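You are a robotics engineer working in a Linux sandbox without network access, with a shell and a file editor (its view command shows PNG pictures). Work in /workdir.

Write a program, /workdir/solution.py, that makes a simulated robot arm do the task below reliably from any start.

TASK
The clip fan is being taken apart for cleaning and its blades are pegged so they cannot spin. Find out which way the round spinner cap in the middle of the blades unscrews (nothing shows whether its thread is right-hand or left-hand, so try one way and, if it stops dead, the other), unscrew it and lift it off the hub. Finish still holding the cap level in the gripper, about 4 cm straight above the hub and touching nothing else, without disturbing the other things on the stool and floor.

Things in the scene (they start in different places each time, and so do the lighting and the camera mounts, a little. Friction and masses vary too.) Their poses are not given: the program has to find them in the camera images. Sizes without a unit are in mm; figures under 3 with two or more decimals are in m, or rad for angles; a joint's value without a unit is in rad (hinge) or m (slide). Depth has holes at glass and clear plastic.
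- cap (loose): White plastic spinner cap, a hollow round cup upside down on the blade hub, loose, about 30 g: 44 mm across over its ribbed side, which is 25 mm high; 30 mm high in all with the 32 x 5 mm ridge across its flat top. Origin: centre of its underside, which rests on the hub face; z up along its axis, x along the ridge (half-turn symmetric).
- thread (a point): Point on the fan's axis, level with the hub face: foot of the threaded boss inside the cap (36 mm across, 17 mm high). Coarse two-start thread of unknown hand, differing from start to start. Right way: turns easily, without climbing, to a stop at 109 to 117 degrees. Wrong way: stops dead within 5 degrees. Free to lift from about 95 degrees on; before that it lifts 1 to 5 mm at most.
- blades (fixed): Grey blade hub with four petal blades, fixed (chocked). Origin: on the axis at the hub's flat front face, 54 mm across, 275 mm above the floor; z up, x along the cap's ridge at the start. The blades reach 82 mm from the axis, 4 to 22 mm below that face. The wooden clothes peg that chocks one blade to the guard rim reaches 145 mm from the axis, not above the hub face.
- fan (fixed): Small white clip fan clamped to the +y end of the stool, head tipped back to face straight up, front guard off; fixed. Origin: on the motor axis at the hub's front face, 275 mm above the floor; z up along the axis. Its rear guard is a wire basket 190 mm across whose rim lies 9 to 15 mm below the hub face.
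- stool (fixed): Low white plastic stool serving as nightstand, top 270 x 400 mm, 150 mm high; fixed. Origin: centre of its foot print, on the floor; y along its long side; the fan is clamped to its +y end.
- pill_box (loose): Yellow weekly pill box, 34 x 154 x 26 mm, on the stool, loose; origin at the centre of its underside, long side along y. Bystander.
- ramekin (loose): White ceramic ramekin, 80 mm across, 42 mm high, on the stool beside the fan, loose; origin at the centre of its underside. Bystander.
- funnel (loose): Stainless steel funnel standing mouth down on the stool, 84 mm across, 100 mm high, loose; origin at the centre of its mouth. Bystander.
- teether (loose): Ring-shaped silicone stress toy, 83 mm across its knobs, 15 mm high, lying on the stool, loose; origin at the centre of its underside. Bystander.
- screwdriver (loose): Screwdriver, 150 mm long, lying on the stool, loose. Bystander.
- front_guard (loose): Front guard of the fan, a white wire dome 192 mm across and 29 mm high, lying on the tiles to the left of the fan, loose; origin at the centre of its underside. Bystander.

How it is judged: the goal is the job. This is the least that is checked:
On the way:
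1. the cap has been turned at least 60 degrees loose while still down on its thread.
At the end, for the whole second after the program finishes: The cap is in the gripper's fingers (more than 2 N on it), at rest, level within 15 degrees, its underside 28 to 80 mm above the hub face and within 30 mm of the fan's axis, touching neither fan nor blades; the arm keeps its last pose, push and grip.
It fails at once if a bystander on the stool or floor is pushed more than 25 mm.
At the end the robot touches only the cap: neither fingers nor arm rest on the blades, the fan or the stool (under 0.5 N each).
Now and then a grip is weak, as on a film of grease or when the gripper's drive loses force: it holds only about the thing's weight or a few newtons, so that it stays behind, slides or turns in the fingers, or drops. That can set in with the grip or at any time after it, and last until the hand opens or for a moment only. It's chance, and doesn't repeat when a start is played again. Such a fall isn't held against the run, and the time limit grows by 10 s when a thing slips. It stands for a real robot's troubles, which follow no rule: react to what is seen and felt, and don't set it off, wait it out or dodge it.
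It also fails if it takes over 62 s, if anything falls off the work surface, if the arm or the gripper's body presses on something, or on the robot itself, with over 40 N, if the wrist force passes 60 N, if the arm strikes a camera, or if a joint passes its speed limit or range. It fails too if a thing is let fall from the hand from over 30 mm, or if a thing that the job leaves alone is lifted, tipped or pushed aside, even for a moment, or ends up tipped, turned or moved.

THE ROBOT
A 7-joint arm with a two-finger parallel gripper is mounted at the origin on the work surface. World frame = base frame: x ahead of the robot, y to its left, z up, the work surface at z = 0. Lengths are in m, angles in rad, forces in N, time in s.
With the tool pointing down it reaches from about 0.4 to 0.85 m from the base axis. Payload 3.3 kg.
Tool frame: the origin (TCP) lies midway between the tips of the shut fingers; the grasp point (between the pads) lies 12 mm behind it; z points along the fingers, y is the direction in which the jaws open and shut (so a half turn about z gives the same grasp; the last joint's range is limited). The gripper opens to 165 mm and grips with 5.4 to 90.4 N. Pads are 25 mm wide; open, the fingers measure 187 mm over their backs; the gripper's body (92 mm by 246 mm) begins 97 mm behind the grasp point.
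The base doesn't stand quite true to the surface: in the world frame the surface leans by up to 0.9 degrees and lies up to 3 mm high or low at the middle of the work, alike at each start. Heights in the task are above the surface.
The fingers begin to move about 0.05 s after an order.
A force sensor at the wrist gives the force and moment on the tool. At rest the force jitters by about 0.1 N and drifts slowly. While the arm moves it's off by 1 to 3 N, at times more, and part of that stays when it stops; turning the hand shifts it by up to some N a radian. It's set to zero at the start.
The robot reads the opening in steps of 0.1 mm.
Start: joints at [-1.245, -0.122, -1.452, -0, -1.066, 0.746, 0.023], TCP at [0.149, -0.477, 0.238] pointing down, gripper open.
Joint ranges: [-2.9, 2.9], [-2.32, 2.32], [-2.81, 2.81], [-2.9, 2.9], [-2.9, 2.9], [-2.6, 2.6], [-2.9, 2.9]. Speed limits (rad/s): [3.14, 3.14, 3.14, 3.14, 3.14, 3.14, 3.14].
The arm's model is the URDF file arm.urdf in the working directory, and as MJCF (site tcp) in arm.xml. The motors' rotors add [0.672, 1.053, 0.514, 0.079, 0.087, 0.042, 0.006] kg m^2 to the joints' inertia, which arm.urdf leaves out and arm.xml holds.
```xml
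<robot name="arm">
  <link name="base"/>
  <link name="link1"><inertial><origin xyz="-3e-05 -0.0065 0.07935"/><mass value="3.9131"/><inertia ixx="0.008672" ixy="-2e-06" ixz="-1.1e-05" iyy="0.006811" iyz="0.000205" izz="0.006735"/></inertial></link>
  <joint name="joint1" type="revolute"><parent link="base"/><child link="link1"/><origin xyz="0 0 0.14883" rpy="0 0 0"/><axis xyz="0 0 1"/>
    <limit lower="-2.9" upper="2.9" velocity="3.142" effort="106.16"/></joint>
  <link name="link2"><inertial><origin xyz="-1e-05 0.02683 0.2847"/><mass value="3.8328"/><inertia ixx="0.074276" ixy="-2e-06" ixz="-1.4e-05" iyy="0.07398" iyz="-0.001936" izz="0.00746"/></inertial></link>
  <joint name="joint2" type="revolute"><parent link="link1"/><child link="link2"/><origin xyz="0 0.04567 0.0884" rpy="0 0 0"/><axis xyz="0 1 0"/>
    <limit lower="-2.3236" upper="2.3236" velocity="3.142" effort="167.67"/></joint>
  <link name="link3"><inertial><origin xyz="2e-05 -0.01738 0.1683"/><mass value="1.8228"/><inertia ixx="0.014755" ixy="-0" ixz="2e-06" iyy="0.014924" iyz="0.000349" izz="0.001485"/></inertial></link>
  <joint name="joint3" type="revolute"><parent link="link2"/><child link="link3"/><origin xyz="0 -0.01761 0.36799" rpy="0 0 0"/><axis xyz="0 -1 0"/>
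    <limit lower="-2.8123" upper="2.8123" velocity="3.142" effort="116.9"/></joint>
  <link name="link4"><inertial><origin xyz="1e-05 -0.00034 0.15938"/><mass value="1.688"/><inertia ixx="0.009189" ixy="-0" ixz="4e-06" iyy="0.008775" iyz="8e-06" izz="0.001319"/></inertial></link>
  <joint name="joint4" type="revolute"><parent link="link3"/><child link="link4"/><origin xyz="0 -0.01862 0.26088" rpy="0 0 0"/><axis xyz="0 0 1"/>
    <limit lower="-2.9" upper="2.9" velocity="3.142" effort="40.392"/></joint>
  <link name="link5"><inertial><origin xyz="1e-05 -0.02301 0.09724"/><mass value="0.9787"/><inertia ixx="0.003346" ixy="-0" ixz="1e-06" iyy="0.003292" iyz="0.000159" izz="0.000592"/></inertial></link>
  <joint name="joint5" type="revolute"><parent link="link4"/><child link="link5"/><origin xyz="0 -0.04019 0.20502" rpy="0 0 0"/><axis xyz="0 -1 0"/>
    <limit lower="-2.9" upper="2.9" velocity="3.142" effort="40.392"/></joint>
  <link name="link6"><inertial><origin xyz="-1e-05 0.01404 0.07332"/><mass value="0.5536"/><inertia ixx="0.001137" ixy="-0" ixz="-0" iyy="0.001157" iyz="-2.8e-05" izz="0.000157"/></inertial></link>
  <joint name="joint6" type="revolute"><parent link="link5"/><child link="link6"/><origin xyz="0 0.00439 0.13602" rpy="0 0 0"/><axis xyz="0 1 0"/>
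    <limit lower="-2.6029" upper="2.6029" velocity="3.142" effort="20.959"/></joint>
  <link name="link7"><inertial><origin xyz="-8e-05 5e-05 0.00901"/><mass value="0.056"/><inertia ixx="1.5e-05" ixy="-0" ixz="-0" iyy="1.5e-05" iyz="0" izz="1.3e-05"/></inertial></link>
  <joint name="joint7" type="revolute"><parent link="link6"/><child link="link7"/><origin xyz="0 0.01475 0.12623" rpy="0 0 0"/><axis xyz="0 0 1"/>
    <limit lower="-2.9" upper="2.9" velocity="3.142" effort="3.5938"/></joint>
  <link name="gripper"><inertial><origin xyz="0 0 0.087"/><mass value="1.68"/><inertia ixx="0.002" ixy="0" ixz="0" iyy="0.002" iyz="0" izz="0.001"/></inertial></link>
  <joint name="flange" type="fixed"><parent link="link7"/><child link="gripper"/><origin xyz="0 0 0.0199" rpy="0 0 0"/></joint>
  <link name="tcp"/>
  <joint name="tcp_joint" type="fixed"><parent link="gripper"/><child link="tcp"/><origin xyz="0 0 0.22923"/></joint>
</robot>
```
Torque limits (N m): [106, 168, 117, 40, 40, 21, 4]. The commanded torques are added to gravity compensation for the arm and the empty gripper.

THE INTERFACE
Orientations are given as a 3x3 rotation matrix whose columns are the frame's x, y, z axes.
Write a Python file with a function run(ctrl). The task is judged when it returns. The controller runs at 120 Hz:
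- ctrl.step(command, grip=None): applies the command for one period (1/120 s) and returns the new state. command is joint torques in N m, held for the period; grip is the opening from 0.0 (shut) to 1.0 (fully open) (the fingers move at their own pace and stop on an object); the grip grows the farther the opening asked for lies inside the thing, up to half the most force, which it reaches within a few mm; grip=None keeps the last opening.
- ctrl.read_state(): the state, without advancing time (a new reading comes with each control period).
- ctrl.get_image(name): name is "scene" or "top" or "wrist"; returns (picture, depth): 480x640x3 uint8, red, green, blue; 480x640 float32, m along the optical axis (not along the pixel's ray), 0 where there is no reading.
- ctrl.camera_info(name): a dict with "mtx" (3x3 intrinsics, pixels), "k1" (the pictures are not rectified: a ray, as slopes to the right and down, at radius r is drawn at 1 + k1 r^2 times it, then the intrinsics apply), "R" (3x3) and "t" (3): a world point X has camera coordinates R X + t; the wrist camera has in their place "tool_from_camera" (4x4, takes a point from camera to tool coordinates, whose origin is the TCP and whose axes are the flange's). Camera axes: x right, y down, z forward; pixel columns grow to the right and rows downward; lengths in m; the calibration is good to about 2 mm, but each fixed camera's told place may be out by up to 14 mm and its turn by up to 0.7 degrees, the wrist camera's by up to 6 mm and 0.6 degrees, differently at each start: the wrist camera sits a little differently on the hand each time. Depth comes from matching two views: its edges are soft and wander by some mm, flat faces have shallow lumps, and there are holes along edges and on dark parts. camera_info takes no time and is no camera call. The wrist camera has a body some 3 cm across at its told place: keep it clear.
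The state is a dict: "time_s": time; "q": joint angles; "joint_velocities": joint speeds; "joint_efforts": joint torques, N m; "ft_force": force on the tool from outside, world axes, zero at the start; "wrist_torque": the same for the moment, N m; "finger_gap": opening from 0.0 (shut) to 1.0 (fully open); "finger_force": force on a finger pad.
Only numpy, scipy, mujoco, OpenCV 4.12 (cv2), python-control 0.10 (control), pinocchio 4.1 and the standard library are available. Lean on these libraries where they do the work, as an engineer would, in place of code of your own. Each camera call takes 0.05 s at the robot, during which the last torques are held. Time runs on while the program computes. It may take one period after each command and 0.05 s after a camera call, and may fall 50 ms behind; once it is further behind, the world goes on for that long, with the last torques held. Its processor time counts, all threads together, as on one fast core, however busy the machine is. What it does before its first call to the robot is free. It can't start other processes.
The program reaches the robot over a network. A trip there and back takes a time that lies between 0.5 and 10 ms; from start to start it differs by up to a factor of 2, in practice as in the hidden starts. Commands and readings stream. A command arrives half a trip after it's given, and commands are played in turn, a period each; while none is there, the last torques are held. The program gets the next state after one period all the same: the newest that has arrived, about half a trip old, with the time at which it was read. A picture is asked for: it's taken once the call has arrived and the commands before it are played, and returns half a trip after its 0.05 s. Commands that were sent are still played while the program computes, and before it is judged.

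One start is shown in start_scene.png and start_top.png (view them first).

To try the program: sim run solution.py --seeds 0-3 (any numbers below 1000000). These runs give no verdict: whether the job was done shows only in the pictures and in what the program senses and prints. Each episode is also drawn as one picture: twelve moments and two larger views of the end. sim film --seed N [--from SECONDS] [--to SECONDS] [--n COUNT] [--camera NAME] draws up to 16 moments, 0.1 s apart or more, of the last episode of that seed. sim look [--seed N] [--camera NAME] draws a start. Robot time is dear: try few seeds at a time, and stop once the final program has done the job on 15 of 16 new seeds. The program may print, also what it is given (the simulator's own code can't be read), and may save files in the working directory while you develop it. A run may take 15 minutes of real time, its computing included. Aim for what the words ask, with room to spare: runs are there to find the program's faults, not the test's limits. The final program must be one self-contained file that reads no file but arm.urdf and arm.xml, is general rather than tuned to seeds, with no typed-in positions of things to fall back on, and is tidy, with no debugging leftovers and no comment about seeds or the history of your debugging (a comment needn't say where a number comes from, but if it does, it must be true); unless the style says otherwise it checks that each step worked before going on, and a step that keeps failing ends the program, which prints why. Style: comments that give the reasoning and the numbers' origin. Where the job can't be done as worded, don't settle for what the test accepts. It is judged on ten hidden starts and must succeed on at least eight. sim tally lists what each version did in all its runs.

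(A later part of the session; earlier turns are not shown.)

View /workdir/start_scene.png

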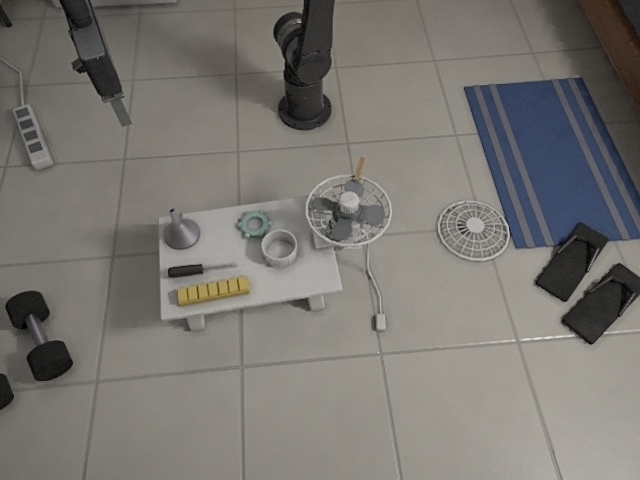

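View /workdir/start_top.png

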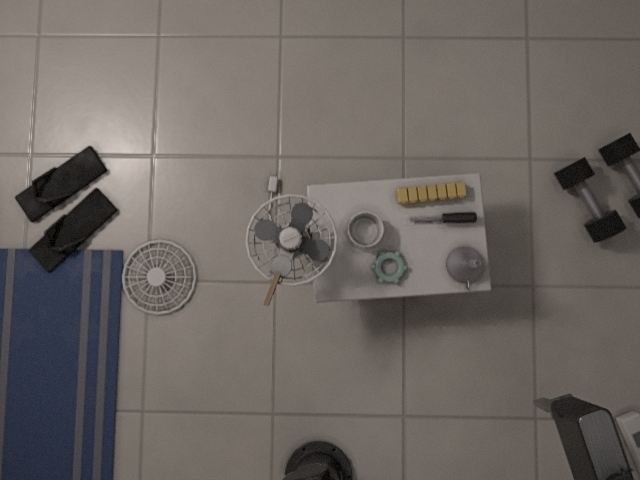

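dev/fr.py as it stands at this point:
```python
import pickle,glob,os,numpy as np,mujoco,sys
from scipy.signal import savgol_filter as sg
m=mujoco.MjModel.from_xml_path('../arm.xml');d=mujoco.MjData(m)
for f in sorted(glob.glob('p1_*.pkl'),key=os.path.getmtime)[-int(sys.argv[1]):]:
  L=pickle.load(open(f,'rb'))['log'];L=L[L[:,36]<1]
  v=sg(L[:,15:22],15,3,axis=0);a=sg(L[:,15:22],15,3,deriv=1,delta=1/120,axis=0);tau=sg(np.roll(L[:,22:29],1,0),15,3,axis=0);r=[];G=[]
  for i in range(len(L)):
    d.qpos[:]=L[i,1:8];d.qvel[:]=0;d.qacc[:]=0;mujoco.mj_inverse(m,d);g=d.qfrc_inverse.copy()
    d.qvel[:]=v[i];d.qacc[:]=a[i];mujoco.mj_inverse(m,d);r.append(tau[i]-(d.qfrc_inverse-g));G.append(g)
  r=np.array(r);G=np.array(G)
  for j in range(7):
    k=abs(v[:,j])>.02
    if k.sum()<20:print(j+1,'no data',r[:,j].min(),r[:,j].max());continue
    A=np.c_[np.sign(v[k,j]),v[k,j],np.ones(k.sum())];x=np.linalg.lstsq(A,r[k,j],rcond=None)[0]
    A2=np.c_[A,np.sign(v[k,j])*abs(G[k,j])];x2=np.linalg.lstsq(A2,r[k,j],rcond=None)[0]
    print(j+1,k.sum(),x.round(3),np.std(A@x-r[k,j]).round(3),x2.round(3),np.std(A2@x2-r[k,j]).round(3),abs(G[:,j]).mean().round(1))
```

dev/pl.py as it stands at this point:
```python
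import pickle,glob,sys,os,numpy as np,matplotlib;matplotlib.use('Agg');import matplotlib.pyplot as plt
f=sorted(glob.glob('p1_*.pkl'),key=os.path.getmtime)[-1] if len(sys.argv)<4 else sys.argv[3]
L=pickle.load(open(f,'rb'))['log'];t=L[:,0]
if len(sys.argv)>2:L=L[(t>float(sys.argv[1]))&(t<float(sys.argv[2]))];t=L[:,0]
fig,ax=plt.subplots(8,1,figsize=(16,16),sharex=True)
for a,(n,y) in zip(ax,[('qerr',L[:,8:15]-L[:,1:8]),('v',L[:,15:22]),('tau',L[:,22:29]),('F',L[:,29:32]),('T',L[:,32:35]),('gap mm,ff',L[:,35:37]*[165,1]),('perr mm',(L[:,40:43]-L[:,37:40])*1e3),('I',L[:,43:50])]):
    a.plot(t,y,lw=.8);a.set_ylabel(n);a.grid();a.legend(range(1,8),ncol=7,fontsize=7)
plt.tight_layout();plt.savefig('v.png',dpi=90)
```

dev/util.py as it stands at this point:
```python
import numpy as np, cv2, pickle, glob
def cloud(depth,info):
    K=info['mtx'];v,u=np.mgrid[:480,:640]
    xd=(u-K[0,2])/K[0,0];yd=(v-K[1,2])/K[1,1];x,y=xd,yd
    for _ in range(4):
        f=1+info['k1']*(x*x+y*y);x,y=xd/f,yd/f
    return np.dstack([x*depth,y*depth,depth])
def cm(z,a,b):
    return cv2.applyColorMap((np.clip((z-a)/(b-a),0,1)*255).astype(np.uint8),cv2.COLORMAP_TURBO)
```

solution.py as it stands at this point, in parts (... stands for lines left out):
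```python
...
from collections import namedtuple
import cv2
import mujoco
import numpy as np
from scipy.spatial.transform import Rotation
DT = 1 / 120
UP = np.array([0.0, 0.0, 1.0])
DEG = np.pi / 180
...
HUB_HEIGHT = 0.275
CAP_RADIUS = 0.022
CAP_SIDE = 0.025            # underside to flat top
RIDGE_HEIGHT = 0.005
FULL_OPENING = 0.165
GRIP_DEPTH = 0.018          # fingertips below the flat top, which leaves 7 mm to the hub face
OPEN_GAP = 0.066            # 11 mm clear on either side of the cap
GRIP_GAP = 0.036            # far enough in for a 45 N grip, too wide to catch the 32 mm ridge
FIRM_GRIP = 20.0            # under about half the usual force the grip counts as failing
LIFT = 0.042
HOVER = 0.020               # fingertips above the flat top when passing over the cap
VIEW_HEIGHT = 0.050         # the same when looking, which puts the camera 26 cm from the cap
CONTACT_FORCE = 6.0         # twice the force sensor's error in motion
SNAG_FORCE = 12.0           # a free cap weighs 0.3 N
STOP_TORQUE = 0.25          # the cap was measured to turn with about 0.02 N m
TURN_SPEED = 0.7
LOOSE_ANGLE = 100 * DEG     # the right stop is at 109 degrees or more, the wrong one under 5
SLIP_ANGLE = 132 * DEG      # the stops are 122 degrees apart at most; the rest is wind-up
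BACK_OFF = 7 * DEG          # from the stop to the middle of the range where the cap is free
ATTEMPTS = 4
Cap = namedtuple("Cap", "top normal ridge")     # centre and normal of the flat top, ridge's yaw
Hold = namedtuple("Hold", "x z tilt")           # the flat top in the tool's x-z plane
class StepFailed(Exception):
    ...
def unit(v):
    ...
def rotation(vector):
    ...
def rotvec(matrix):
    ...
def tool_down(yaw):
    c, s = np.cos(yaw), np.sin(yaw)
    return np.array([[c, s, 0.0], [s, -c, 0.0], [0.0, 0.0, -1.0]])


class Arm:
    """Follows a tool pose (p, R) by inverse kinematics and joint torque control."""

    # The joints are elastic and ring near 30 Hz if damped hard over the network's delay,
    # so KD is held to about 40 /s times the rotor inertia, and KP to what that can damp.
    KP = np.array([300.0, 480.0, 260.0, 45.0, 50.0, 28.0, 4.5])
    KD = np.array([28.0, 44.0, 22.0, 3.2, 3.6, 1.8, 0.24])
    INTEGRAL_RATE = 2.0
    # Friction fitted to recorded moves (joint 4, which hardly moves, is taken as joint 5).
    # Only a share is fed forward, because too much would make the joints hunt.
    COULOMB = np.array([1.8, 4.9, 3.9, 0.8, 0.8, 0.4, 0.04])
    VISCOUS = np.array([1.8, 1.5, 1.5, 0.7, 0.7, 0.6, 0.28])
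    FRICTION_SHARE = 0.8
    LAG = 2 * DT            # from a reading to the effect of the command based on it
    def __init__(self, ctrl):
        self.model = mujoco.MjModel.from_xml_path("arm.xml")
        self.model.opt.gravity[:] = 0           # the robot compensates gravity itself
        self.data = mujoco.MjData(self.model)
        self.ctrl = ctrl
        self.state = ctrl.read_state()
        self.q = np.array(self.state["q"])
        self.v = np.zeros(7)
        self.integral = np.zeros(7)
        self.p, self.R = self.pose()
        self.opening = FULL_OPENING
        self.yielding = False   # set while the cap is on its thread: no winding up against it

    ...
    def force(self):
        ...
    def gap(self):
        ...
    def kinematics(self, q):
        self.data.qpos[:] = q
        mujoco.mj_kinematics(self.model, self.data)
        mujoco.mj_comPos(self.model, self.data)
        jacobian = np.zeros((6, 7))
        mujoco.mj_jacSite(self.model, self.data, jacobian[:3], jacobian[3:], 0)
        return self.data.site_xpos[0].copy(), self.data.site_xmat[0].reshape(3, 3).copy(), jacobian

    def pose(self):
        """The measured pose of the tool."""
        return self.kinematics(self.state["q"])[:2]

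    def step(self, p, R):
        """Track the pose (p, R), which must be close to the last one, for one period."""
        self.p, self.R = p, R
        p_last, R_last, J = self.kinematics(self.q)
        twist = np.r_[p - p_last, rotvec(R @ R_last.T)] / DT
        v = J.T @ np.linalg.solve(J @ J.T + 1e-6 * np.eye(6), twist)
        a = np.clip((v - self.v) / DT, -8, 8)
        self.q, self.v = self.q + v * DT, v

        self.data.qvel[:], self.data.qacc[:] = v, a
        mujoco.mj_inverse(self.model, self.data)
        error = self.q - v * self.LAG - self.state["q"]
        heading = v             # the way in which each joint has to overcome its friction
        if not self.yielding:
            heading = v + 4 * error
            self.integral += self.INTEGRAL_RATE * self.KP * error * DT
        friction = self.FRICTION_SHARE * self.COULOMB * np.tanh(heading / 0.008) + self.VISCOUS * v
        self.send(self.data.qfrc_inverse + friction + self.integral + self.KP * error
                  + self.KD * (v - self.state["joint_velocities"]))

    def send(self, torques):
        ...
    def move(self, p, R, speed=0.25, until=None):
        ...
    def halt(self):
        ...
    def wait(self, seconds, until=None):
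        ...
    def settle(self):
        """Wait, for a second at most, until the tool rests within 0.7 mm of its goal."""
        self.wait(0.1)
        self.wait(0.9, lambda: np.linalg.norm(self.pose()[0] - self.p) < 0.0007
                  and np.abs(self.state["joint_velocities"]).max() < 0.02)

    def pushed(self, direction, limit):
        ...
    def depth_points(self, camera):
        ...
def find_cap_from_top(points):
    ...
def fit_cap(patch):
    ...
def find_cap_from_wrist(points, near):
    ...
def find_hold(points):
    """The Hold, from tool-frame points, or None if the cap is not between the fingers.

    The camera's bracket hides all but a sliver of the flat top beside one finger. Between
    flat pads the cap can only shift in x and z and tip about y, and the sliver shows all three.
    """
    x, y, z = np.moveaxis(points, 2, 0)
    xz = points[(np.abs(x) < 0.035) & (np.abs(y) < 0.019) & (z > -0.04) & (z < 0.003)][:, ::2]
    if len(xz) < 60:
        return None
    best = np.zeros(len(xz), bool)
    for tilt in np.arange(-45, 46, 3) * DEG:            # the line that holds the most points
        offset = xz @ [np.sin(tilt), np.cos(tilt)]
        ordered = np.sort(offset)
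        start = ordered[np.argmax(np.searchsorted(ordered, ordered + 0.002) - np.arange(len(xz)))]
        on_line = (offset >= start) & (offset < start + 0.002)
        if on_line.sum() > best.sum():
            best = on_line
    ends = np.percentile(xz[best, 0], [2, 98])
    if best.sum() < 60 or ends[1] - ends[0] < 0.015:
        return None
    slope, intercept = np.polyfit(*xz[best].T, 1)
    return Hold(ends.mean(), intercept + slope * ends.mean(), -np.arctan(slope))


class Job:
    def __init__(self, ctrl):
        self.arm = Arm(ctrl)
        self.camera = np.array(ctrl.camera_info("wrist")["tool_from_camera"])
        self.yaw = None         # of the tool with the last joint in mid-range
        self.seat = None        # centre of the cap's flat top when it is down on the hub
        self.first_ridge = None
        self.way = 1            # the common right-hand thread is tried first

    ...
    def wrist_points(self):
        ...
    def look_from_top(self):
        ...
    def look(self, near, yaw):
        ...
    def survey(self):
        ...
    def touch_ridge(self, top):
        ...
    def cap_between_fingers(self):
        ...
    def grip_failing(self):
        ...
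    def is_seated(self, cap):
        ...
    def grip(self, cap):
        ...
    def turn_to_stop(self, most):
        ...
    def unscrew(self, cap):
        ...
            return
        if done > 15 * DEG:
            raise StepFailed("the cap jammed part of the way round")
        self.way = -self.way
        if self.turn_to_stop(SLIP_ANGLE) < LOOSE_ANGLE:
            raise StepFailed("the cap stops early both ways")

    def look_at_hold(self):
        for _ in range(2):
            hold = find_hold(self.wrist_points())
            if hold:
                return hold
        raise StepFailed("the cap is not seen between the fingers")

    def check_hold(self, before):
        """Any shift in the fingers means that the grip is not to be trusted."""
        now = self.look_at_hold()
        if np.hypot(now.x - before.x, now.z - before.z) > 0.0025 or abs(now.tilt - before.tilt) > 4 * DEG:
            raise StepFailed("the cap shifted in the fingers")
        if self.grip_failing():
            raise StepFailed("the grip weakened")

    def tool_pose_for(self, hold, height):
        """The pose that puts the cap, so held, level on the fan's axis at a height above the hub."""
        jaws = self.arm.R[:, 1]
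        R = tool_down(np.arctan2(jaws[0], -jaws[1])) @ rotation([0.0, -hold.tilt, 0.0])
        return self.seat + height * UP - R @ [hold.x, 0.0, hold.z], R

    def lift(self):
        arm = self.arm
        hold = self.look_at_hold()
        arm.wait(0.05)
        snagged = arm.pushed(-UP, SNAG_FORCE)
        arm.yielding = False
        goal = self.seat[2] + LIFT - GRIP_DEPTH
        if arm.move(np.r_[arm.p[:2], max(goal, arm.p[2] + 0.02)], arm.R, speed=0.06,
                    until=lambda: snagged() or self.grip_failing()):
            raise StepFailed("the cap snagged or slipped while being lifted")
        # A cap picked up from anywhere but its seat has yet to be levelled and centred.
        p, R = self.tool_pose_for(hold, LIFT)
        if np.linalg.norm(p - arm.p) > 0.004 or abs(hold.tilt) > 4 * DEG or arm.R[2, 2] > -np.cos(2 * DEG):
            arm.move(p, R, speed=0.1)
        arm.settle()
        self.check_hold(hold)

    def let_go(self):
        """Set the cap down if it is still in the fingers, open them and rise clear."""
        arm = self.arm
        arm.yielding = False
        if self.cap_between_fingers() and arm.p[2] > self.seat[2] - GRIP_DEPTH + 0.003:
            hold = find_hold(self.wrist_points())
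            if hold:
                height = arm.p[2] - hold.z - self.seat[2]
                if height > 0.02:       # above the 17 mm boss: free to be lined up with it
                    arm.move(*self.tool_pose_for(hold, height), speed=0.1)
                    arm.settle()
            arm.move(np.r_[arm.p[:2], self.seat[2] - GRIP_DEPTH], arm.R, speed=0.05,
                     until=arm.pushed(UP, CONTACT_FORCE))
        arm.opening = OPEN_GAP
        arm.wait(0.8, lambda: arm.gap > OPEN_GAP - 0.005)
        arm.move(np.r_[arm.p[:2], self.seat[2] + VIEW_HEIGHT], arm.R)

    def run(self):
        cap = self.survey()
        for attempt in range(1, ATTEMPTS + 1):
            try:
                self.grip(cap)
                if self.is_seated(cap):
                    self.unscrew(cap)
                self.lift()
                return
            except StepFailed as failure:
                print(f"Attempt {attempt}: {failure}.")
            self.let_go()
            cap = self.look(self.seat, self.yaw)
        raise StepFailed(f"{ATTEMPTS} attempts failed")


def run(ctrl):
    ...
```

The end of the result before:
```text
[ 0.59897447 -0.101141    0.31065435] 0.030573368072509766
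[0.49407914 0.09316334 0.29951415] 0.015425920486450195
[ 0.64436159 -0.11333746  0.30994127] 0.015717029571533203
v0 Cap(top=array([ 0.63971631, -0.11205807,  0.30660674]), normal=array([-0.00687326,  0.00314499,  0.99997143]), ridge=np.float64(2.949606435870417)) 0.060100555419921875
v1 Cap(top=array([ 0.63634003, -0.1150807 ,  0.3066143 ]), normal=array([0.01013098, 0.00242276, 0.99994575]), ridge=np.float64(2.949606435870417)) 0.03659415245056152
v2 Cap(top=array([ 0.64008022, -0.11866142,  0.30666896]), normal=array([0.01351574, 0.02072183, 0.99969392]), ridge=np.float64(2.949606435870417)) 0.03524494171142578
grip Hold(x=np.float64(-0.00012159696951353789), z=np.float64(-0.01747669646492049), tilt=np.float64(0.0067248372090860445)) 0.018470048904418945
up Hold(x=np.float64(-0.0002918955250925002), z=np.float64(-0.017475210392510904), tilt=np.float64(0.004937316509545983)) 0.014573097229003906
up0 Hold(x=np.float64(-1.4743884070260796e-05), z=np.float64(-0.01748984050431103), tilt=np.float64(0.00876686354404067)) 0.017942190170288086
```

```bash
cd /workdir; cat > dev/wrap.py <<'E'

import pickle, time
_run=run
class Wrap:
    def __init__(s,c): s.c=c;s.log=[];s.views=[];s.job=None;s.t0=None;s.over=False;s.g0=None
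    def __getattr__(s,n): return getattr(s.c,n)
    def get_image(s,n):
        r=s.c.get_image(n);s.views.append((n,'%.1f'%s.job.arm.state['time_s'],r,s.c.camera_info(n),s.job.arm.pose()));return r
    def step(s,tau,grip=None):
        a=s.job.arm;st=a.state;t=st['time_s']
        if FAULT and s.job.seat is not None and not s.over:
            h=a.pose()[0][2]-s.job.seat[2]+GRIP_DEPTH
            if s.t0 is None and st['finger_force']>20 and grip<.25:
                if s.g0 is None:s.g0=t
                if (FAULT[0]=='h' and h>FAULT[1]) or (FAULT[0]=='t' and t-s.g0>=FAULT[1]):
                    s.t0=t;s.gap=st['finger_gap'];print('FAULT at',t,h)
            if s.t0 is not None:
                if grip>.3 or t-s.t0>FAULT[3]:s.over=True
                else:grip=s.gap+FAULT[2]/.165
        st=s.c.step(tau,grip)
        s.log.append(np.r_[st['time_s'],st['q'],a.q,st['joint_velocities'],tau,st['ft_force'],st['wrist_torque'],st['finger_gap'],st['finger_force'],a.pose()[0],a.p,a.integral])
        return st
def _trace(name):
    f=getattr(Job,name)
    def g(self,*a):
        r=f(self,*a)
        with np.printoptions(precision=4,suppress=True):
            o=r
            if isinstance(r,tuple):o=[np.round(x,4).tolist() for x in r]
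            if name=='turn_to_stop':o=(self.way,round(r/DEG,1))
            print('%.2f'%self.arm.state['time_s'],name,o)
        return r
    setattr(Job,name,g)
for n in 'look_from_top look survey touch_ridge grip turn_to_stop look_at_hold let_go'.split():_trace(n)
_init=Job.__init__
def _i(self,c): c.job=self;_init(self,c)
Job.__init__=_i
def run(ctrl):
    w=Wrap(ctrl)
    try:
        _run(w);j=w.job;a=j.arm
        print('end: rel',((a.pose()[0]-j.seat+[0,0,GRIP_DEPTH])*1e3).round(1),'cam',((j.camera-ctrl.camera_info('wrist')['tool_from_camera'])[:3,3]*1e3).round(1),'ff',round(a.state['finger_force'],1))
    finally:
        f='dev/p1_%d.pkl'%(time.time()*1000%1e8);print(f)
        pickle.dump({'log':np.array(w.log),'views':w.views,'seat':w.job.seat,'camera':w.job.camera},open(f,'wb'))
E
cat > dev/go.sh <<'E'
cd /workdir; (cat solution.py; echo "FAULT=${2:-None}"; cat dev/wrap.py) > dev/trial.py; sim run dev/trial.py --seeds $1
E
bash dev/go.sh 1-3; cd dev; python fr.py 3; python pl.py
```

View /workdir/dev/v.png

```text
seed 1: ran (19.63 s, 0.05 s of it while the program computed)
  peaks (forces smoothed over 0.04 s; joint_speed as a share of its limit): {'wrist_N': 4.5, 'joint_speed': 0.66}
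  printed:
    0.07 look_from_top [0.4945 0.0941 0.2991]
    4.26 look [[0.5082, 0.0811, 0.3039], [0.0011, 0.0109, 0.9999], 0.4363]
    6.96 look [[0.5012, 0.0818, 0.3041], [0.0137, 0.0112, 0.9998], 0.4712]
    10.15 touch_ridge 0.30468024337737376
    10.15 survey [[0.5044, 0.078, 0.2997], [0.0137, 0.0112, 0.9998], 0.4712]
    12.62 grip None
    16.12 turn_to_stop (1, np.float64(118.4))
    16.20 look_at_hold [-0.002, -0.0175, 0.0632]
    18.31 look_at_hold [-0.0023, -0.0175, 0.055]
    The cap (right-hand thread) is off and held above the hub.
    end: rel [ 0.7 -0.2 42.1] cam [-2.4 -4.3  4.5] ff 45.2
    dev/p1_13875729.pkl
seed 2: ran (19.37 s, 0.05 s of it while the program computed)
  peaks (forces smoothed over 0.04 s; joint_speed as a share of its limit): {'wrist_N': 3.95, 'joint_speed': 0.63}
  printed:
    0.07 look_from_top [ 0.5994 -0.1008  0.3114]
    4.05 look [[0.5888, -0.0981, 0.3035], [0.0097, 0.0079, 0.9999], 0.733]
    5.86 look [[0.5852, -0.1038, 0.3035], [0.0137, 0.0155, 0.9998], 0.7505]
    8.88 touch_ridge 0.30675795195210004
    8.88 survey [[0.5899, -0.1028, 0.3018], [0.0137, 0.0155, 0.9998], 0.7505]
    11.32 grip None
    12.04 turn_to_stop (1, np.float64(7.1))
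    15.55 turn_to_stop (-1, np.float64(118.2))
    15.62 look_at_hold [-0.0018, -0.0178, 0.041]
    18.05 look_at_hold [-0.0011, -0.0179, 0.0011]
    The cap (left-hand thread) is off and held above the hub.
    end: rel [ 0.8 -0.2 42.1] cam [-4.4  1.8  1.8] ff 45.2
    dev/p1_13875668.pkl
seed 3: ran (17.77 s)
  peaks (forces smoothed over 0.04 s; joint_speed as a share of its limit): {'wrist_N': 6.28, 'joint_speed': 0.64}
  printed:
    0.07 look_from_top [ 0.4949 -0.1226  0.313 ]
    3.86 look [[0.4954, -0.1163, 0.3071], [-0.0038, 0.0019, 1.0], 0.2094]
    5.67 look [[0.4949, -0.116, 0.3071], [0.0049, 0.0029, 1.0], 0.1396]
    8.87 touch_ridge 0.3070382842604473
    8.87 survey [[0.495, -0.1164, 0.302], [0.0049, 0.0029, 1.0], 0.1396]
    10.71 grip None
    14.21 turn_to_stop (1, np.float64(118.4))
    14.28 look_at_hold [-0.0016, -0.0184, 0.0069]
    16.45 look_at_hold [-0.0013, -0.0182, 0.007]
    The cap (right-hand thread) is off and held above the hub.
    end: rel [ 0.6 -0.2 42.1] cam [-0.2 -0.4  5.1] ff 45.2
    dev/p1_13871966.pkl
seed 1 drawn, picture: /workdir/pics/film_9_1.png
seed 2 drawn, picture: /workdir/pics/film_9_2.png
seed 3 drawn, picture: /workdir/pics/film_9_3.png
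3 run
1 415 [1.798 1.776 0.015] 0.269 [1.798 1.776 0.015 0.   ] 0.269 0.0
2 607 [4.198 1.579 0.013] 0.275 [ 2.085  2.445 -0.03   0.095] 0.166 21.9
3 714 [3.884e+00 1.609e+00 1.000e-03] 0.268 [ 0.174  1.629 -0.008  0.145] 0.252 25.7
4 no data -0.8161226503556948 0.3949063978794851
5 414 [ 0.797  0.781 -0.005] 0.052 [ 0.86   0.783 -0.005 -0.02 ] 0.052 3.1
6 580 [0.41  0.595 0.002] 0.019 [0.404 0.608 0.001 0.355] 0.019 0.0
7 418 [0.042 0.282 0.001] 0.008 [3.9000000e-02 2.8300000e-01 1.0000000e-03 1.7376786e+04] 0.008 0.0
1 419 [1.804 1.775 0.009] 0.334 [1.804 1.775 0.009 0.   ] 0.334 0.0
2 580 [ 4.539  1.749 -0.032] 0.349 [ 2.588  2.092 -0.026  0.073] 0.166 28.5
3 701 [ 3.916  1.56  -0.009] 0.327 [ 0.011  1.667 -0.018  0.15 ] 0.314 26.0
4 no data -0.9156466383493927 0.5606147864726737
5 445 [ 0.807  0.776 -0.003] 0.054 [ 0.757  0.775 -0.004  0.015] 0.054 3.3
6 626 [0.414 0.578 0.006] 0.037 [ 0.419  0.568  0.007 -0.354] 0.036 0.0
7 429 [0.042 0.283 0.002] 0.008 [3.8000000e-02 2.8200000e-01 1.0000000e-03 3.9889321e+04] 0.007 0.0
1 462 [1.796 1.757 0.009] 0.265 [1.796 1.757 0.009 0.   ] 0.265 0.0
2 640 [4.196 1.19  0.014] 0.359 [ 2.096  2.459 -0.028  0.094] 0.171 21.0
3 731 [3.887 1.579 0.   ] 0.266 [ 0.663  1.675 -0.011  0.125] 0.251 25.7
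4 no data -0.7915990638227455 0.395739285605082
5 465 [ 0.802  0.701 -0.002] 0.048 [ 0.878  0.699 -0.003 -0.024] 0.047 3.1
6 589 [0.409 0.609 0.   ] 0.02 [ 0.41   0.606  0.    -0.096] 0.02 0.0
7 492 [0.043 0.282 0.002] 0.007 [4.0000000e-02 2.8200000e-01 2.0000000e-03 1.8050743e+04] 0.007 0.0
```

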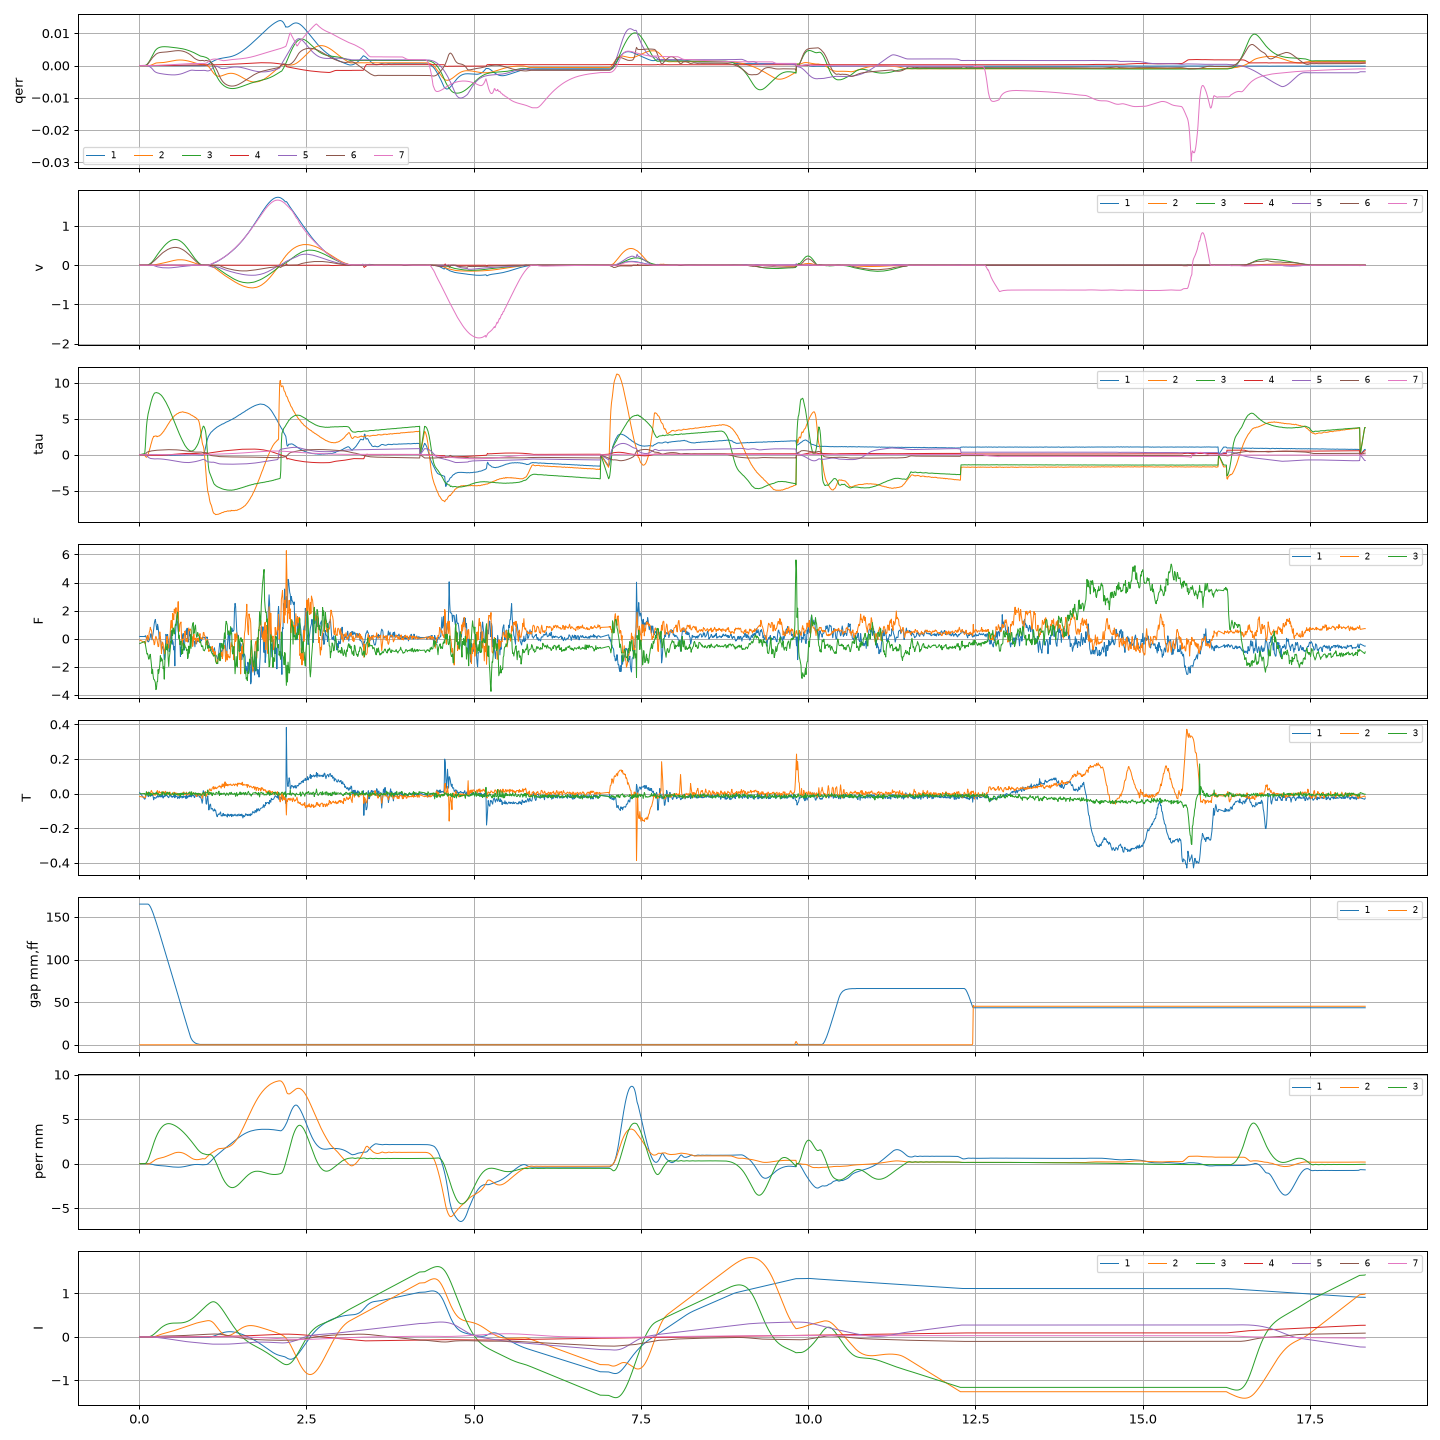

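```bash
cd /workdir/dev; cat > a3.py <<'E'
import sys;sys.path.insert(0,'..')
from util import *
import os,time,solution as S
import matplotlib;matplotlib.use('Agg');import matplotlib.pyplot as plt
def pts(de,i):
    class C:
        get_image=lambda s,n:(None,de); camera_info=lambda s,n:i; read_state=lambda s:None
    a=S.Arm.__new__(S.Arm);a.ctrl=C();a.send=lambda t:0
    return a.depth_points('x')
if __name__=='__main__':
  fs=sorted(glob.glob('p1_*.pkl'),key=os.path.getmtime)[-3:]
  fig,ax=plt.subplots(6,3,figsize=(16,18));k=0
  for f in fs:
    D=pickle.load(open(f,'rb'));T=D['camera']
    for n,tag,(im,de),i,(x,R) in D['views'][-2:]:
        P=pts(de,i)@T[:3,:3].T+T[:3,3];x,y,z=np.moveaxis(P,2,0)
        Q=P[(abs(x)<.035)&(abs(y)<.024)&(z>-.04)&(z<.003)]*1e3
        ax[k,0].imshow(im[220:380,280:400]);ax[k,1].scatter(Q[:,0],Q[:,1],c=Q[:,2],s=6,vmin=-22,vmax=-14);Q=Q[abs(Q[:,1])<19];ax[k,2].scatter(Q[:,0],-Q[:,2],c=Q[:,1],s=3);ax[k,2].set_title(str(np.round(S.find_hold(P),4)));ax[k,1].set_title(f+tag);k+=1
  plt.tight_layout();plt.savefig('v.png',dpi=80)
E
python a3.py
```

View /workdir/dev/v.png

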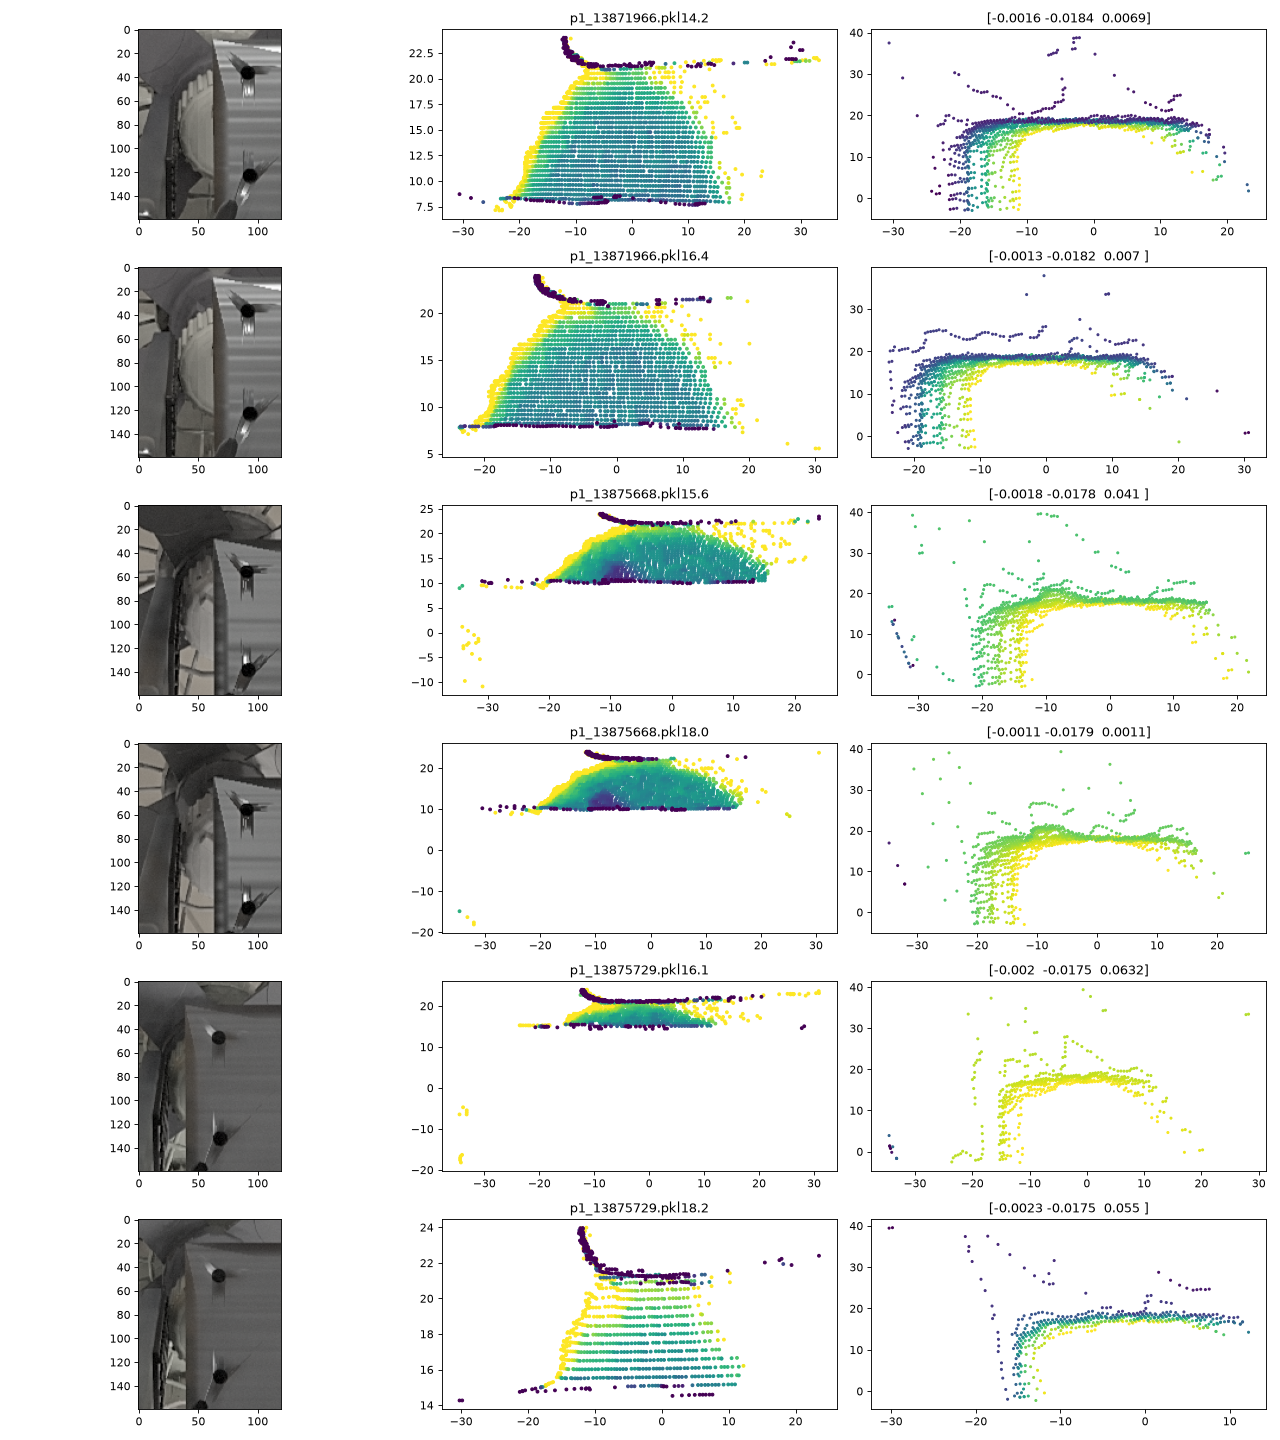

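```bash
cd /workdir; python - <<'E'
s=open('solution.py').read()
def rep(a,b):
    global s
    assert s.count(a)==1,a
    s=s.replace(a,b)
rep("""    INTEGRAL_RATE = 2.0
""","""    INTEGRAL_RATE = 3.0
    INTEGRAL_LEAK = 2.0     # what was built up against friction is wrong once a joint reverses
""")
rep("""    COULOMB = np.array([1.8, 4.9, 3.9, 0.8, 0.8, 0.4, 0.04])
    VISCOUS = np.array([1.8, 1.5, 1.5, 0.7, 0.7, 0.6, 0.28])
    FRICTION_SHARE = 0.8
""","""    COULOMB = np.array([1.8, 2.3, 3.9, 0.8, 0.8, 0.4, 0.04])
    COULOMB_PER_LOAD = np.array([0.0, 0.085, 0.0, 0.0, 0.0, 0.0, 0.0])
    VISCOUS = np.array([1.8, 2.0, 1.6, 0.7, 0.7, 0.6, 0.28])
    FRICTION_SHARE = 0.9
""")
rep("""        self.model.opt.gravity[:] = 0           # the robot compensates gravity itself
""","")
rep("""        self.data.qvel[:], self.data.qacc[:] = v, a
        mujoco.mj_inverse(self.model, self.data)
""","""        gravity = self.inverse_dynamics(0, 0)           # which the robot compensates itself
        inertia = self.inverse_dynamics(v, a) - gravity
""")
rep("""            heading = v + 4 * error
            self.integral += self.INTEGRAL_RATE * self.KP * error * DT
        friction = self.FRICTION_SHARE * self.COULOMB * np.tanh(heading / 0.008) + self.VISCOUS * v
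        self.send(self.data.qfrc_inverse + friction + self.integral + self.KP * error
                  + self.KD * (v - self.state["joint_velocities"]))
""","""            heading = v + 8 * error
            self.integral += self.INTEGRAL_RATE * self.KP * error * DT
        self.integral *= 1 - self.INTEGRAL_LEAK * DT
        coulomb = self.COULOMB + self.COULOMB_PER_LOAD * np.abs(gravity)
        friction = self.FRICTION_SHARE * coulomb * np.tanh(heading / 0.008) + self.VISCOUS * v
        self.send(inertia + friction + self.integral + self.KP * error
                  + self.KD * (v - self.state["joint_velocities"]))
""")
rep("""    def pose(self):
""","""    def inverse_dynamics(self, v, a):
        self.data.qpos[:], self.data.qvel[:], self.data.qacc[:] = self.q, v, a
        mujoco.mj_inverse(self.model, self.data)
        return self.data.qfrc_inverse.copy()

    def pose(self):
""")
rep("""        self.wait(0.9, lambda: np.linalg.norm(self.pose()[0] - self.p) < 0.0007""","""        self.wait(0.5, lambda: np.linalg.norm(self.pose()[0] - self.p) < 0.0007""")
rep("for a second at most","for 0.6 s at most")
rep("(np.abs(y) < 0.019)","(np.abs(y) < 0.020)")
rep('''    """The Hold, from tool-frame points, or None if the cap is not between the fingers.
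''','''    """The Hold, from tool-frame points, or None if the cap is not seen between the fingers.
''')
rep('''and the sliver shows all three.
''','''and the sliver shows all three.
    Soft edges bias the result by up to 2 mm and 4 degrees, so only its changes are used.
''')
rep("""        self.way = 1 ""","""        self.first_hold = None  # how the cap sat in the fingers before the present lift
        self.way = 1 """)
a=s.index("    def look_at_hold");b=s.index("    def run(self)")
s=s[:a]+'''    def look_at_hold(self):
        return find_hold(self.wrist_points()) or find_hold(self.wrist_points())

    def shift_in_fingers(self):
        """The change of the Hold since the lift began, or None if it cannot be seen."""
        now = self.first_hold and self.look_at_hold()
        return now and Hold(*np.subtract(now, self.first_hold))

    def tool_pose_for(self, height, shift=Hold(0.0, 0.0, 0.0)):
        """The pose that puts the cap level on the fan's axis, at a height above the hub."""
        jaws = self.arm.R[:, 1]
        R = tool_down(np.arctan2(jaws[0], -jaws[1])) @ rotation([0.0, -shift.tilt, 0.0])
        return self.seat + height * UP - R @ [shift.x, 0.0, shift.z - GRIP_DEPTH], R

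    def lift(self):
        """Raise the cap without turning it: should it drop, it falls back through its thread."""
        arm = self.arm
        self.first_hold = self.look_at_hold()
        arm.yielding = False
        arm.wait(0.05)
        snagged = arm.pushed(-UP, SNAG_FORCE)
        p, R = self.tool_pose_for(LIFT)
        if arm.move(np.r_[arm.p[:2], p[2]], arm.R, speed=0.06,
                    until=lambda: snagged() or self.grip_failing()):
            raise StepFailed("the cap snagged or slipped while being lifted")
        # A cap picked up from anywhere but its seat has yet to be levelled and centred.
        if np.linalg.norm(p - arm.p) > 0.002 or np.linalg.norm(rotvec(R @ arm.R.T)) > 2 * DEG:
            arm.move(p, R, speed=0.1)
        arm.settle()

    def check_hold(self):
        """Any shift in the fingers means that the grip is not to be trusted."""
        if self.first_hold is None:
            print("The bracket hides the gripped cap, so the hold is checked by feel alone.")
        else:
            shift = self.shift_in_fingers()
            if shift is None or np.hypot(shift.x, shift.z) > 0.003 or abs(shift.tilt) > 7 * DEG:
                raise StepFailed("the cap shifted in the fingers")
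        if self.grip_failing():
            raise StepFailed("the grip weakened")

    def let_go(self):
        """Set the cap down if it is still in the fingers, open them and rise clear."""
        arm = self.arm
        arm.yielding = False
        seated_z = self.seat[2] - GRIP_DEPTH
        if self.cap_between_fingers() and arm.p[2] > seated_z + 0.003:
            shift = self.shift_in_fingers()
            height = arm.p[2] - seated_z - shift.z if shift else 0.0
            if height > 0.020:          # above the 17 mm boss: free to be lined up with it
                arm.move(*self.tool_pose_for(height, shift), speed=0.1)
                arm.settle()
            arm.move(np.r_[arm.p[:2], seated_z], arm.R, speed=0.05,
                     until=arm.pushed(UP, CONTACT_FORCE))
        self.first_hold = None
        arm.opening = OPEN_GAP
        arm.wait(0.8, lambda: arm.gap > OPEN_GAP - 0.005)
        arm.move(np.r_[arm.p[:2], self.seat[2] + VIEW_HEIGHT], arm.R)

'''+s[b:]
rep("""                self.lift()
""","""                self.lift()
                self.check_hold()
""")
open('solution.py','w').write(s)
E
bash dev/go.sh 4-6 "('h',0.040,0.002,99)"; cd dev; python pl.py
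```

View /workdir/dev/v.png

```text
seed 4: ran (25.74 s)
  peaks (forces smoothed over 0.04 s; joint_speed as a share of its limit): {'wrist_N': 5.84, 'joint_speed': 0.63}
  printed:
    0.07 look_from_top [ 0.6333 -0.0417  0.2952]
    3.79 look [[0.6462, -0.0443, 0.2991], [-0.0044, 0.0072, 1.0], 2.81]
    5.60 look [[0.6468, -0.0431, 0.2991], [0.0098, 0.0012, 1.0], 2.8274]
    7.81 touch_ridge 0.30579920006368244
    7.81 survey [[0.6459, -0.0434, 0.3008], [0.0098, 0.0012, 1.0], 2.8274]
    10.14 grip None
    13.64 turn_to_stop (1, np.float64(118.7))
    13.71 look_at_hold [-0.0012, -0.0181, 0.0089]
    FAULT at 14.8583 0.0401011327719074
    Attempt 1: the cap snagged or slipped while being lifted.
    14.99 look_at_hold [-0.0021, -0.0179, 0.041]
    17.74 let_go None
    19.94 look [[0.6457, -0.0439, 0.3008], [0.0086, 0.0086, 0.9999], 1.6581]
    22.12 grip None
    22.80 turn_to_stop (1, np.float64(5.7))
    22.88 look_at_hold [-0.0018, -0.0179, 0.0399]
    24.42 look_at_hold [-0.001, -0.0178, 0.0079]
    The cap (right-hand thread) is off and held above the hub.
    end: rel [-0.  -0.1 42.1] cam [ 0.9 -0.4 -1.7] ff 45.2
    dev/p1_14020081.pkl
seed 5: ran (30.65 s)
  peaks (forces smoothed over 0.04 s; joint_speed as a share of its limit): {'wrist_N': 4.97, 'joint_speed': 0.64}
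  printed:
    0.07 look_from_top [0.5783 0.0461 0.2974]
    3.88 look [[0.579, 0.0418, 0.2999], [0.0038, 0.0034, 1.0], 1.3788]
    5.69 look [[0.5849, 0.0444, 0.2999], [0.006, 0.016, 0.9999], 1.3614]
    8.29 touch_ridge 0.3050766317956818
    8.29 survey [[0.5806, 0.046, 0.3001], [0.006, 0.016, 0.9999], 1.3614]
    10.13 grip None
    10.84 turn_to_stop (1, np.float64(6.7))
    14.33 turn_to_stop (-1, np.float64(118.1))
    14.40 look_at_hold [-0.0007, -0.018, 0.003]
    FAULT at 15.55 0.040108253766342736
    Attempt 1: the cap snagged or slipped while being lifted.
    15.68 look_at_hold [-0.0007, -0.0178, 0.0089]
    17.74 let_go None
    20.43 look [[0.5933, 0.0402, 0.3083], [0.4362, -0.2104, 0.8749], 2.3911]
    22.67 grip None
    22.74 look_at_hold [-0.0013, -0.0176, 0.05]
    Attempt 2: the cap snagged or slipped while being lifted.
    22.87 look_at_hold [-0.0006, -0.0175, 0.04]
    24.07 let_go None
    25.11 look [[0.5927, 0.041, 0.3083], [0.4406, -0.2099, 0.8728], 2.4435]
    27.33 grip None
    27.40 look_at_hold [-0.0021, -0.0174, 0.0425]
    29.32 look_at_hold [-0.0018, -0.0175, 0.0434]
    The cap (left-hand thread) is off and held above the hub.
    end: rel [-0.   0.2 41.5] cam [ 4.1  2.  -0.2] ff 45.2
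    dev/p1_14073779.pkl
seed 6: ran (27.01 s)
  peaks (forces smoothed over 0.04 s; joint_speed as a share of its limit): {'wrist_N': 5.01, 'joint_speed': 0.63}
  printed:
    0.07 look_from_top [ 0.6015 -0.0901  0.3077]
    3.67 look [[0.605, -0.0864, 0.3082], [-0.0027, -0.004, 1.0], 2.1118]
    5.47 look [[0.6051, -0.0886, 0.3081], [0.015, 0.0079, 0.9999], 2.1642]
    8.32 touch_ridge 0.3066325747610469
    8.32 survey [[0.6062, -0.0875, 0.3016], [0.015, 0.0079, 0.9999], 2.1642]
    10.17 grip None
    10.87 turn_to_stop (1, np.float64(6.7))
    14.38 turn_to_stop (-1, np.float64(118.6))
    14.45 look_at_hold [-0.0019, -0.0185, 0.0363]
    FAULT at 15.6 0.040156142798643144
    Attempt 1: the cap snagged or slipped while being lifted.
    15.73 look_at_hold [-0.001, -0.0184, 0.0078]
    18.53 let_go None
    21.24 look [[0.6057, -0.0872, 0.3017], [0.0172, 0.0069, 0.9998], 0.1222]
    23.43 grip None
    24.07 turn_to_stop (-1, np.float64(4.3))
    24.15 look_at_hold [0.0002, -0.0182, 0.0122]
    25.68 look_at_hold [0.0003, -0.0182, 0.0105]
    The cap (left-hand thread) is off and held above the hub.
    end: rel [ 0.6 -0.1 42.2] cam [-0.9  1.3  6.4] ff 45.2
    dev/p1_14023480.pkl
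seed 4 drawn, picture: /workdir/pics/film_12_4.png
seed 5 drawn, picture: /workdir/pics/film_12_5.png
seed 6 drawn, picture: /workdir/pics/film_12_6.png
3 run
```

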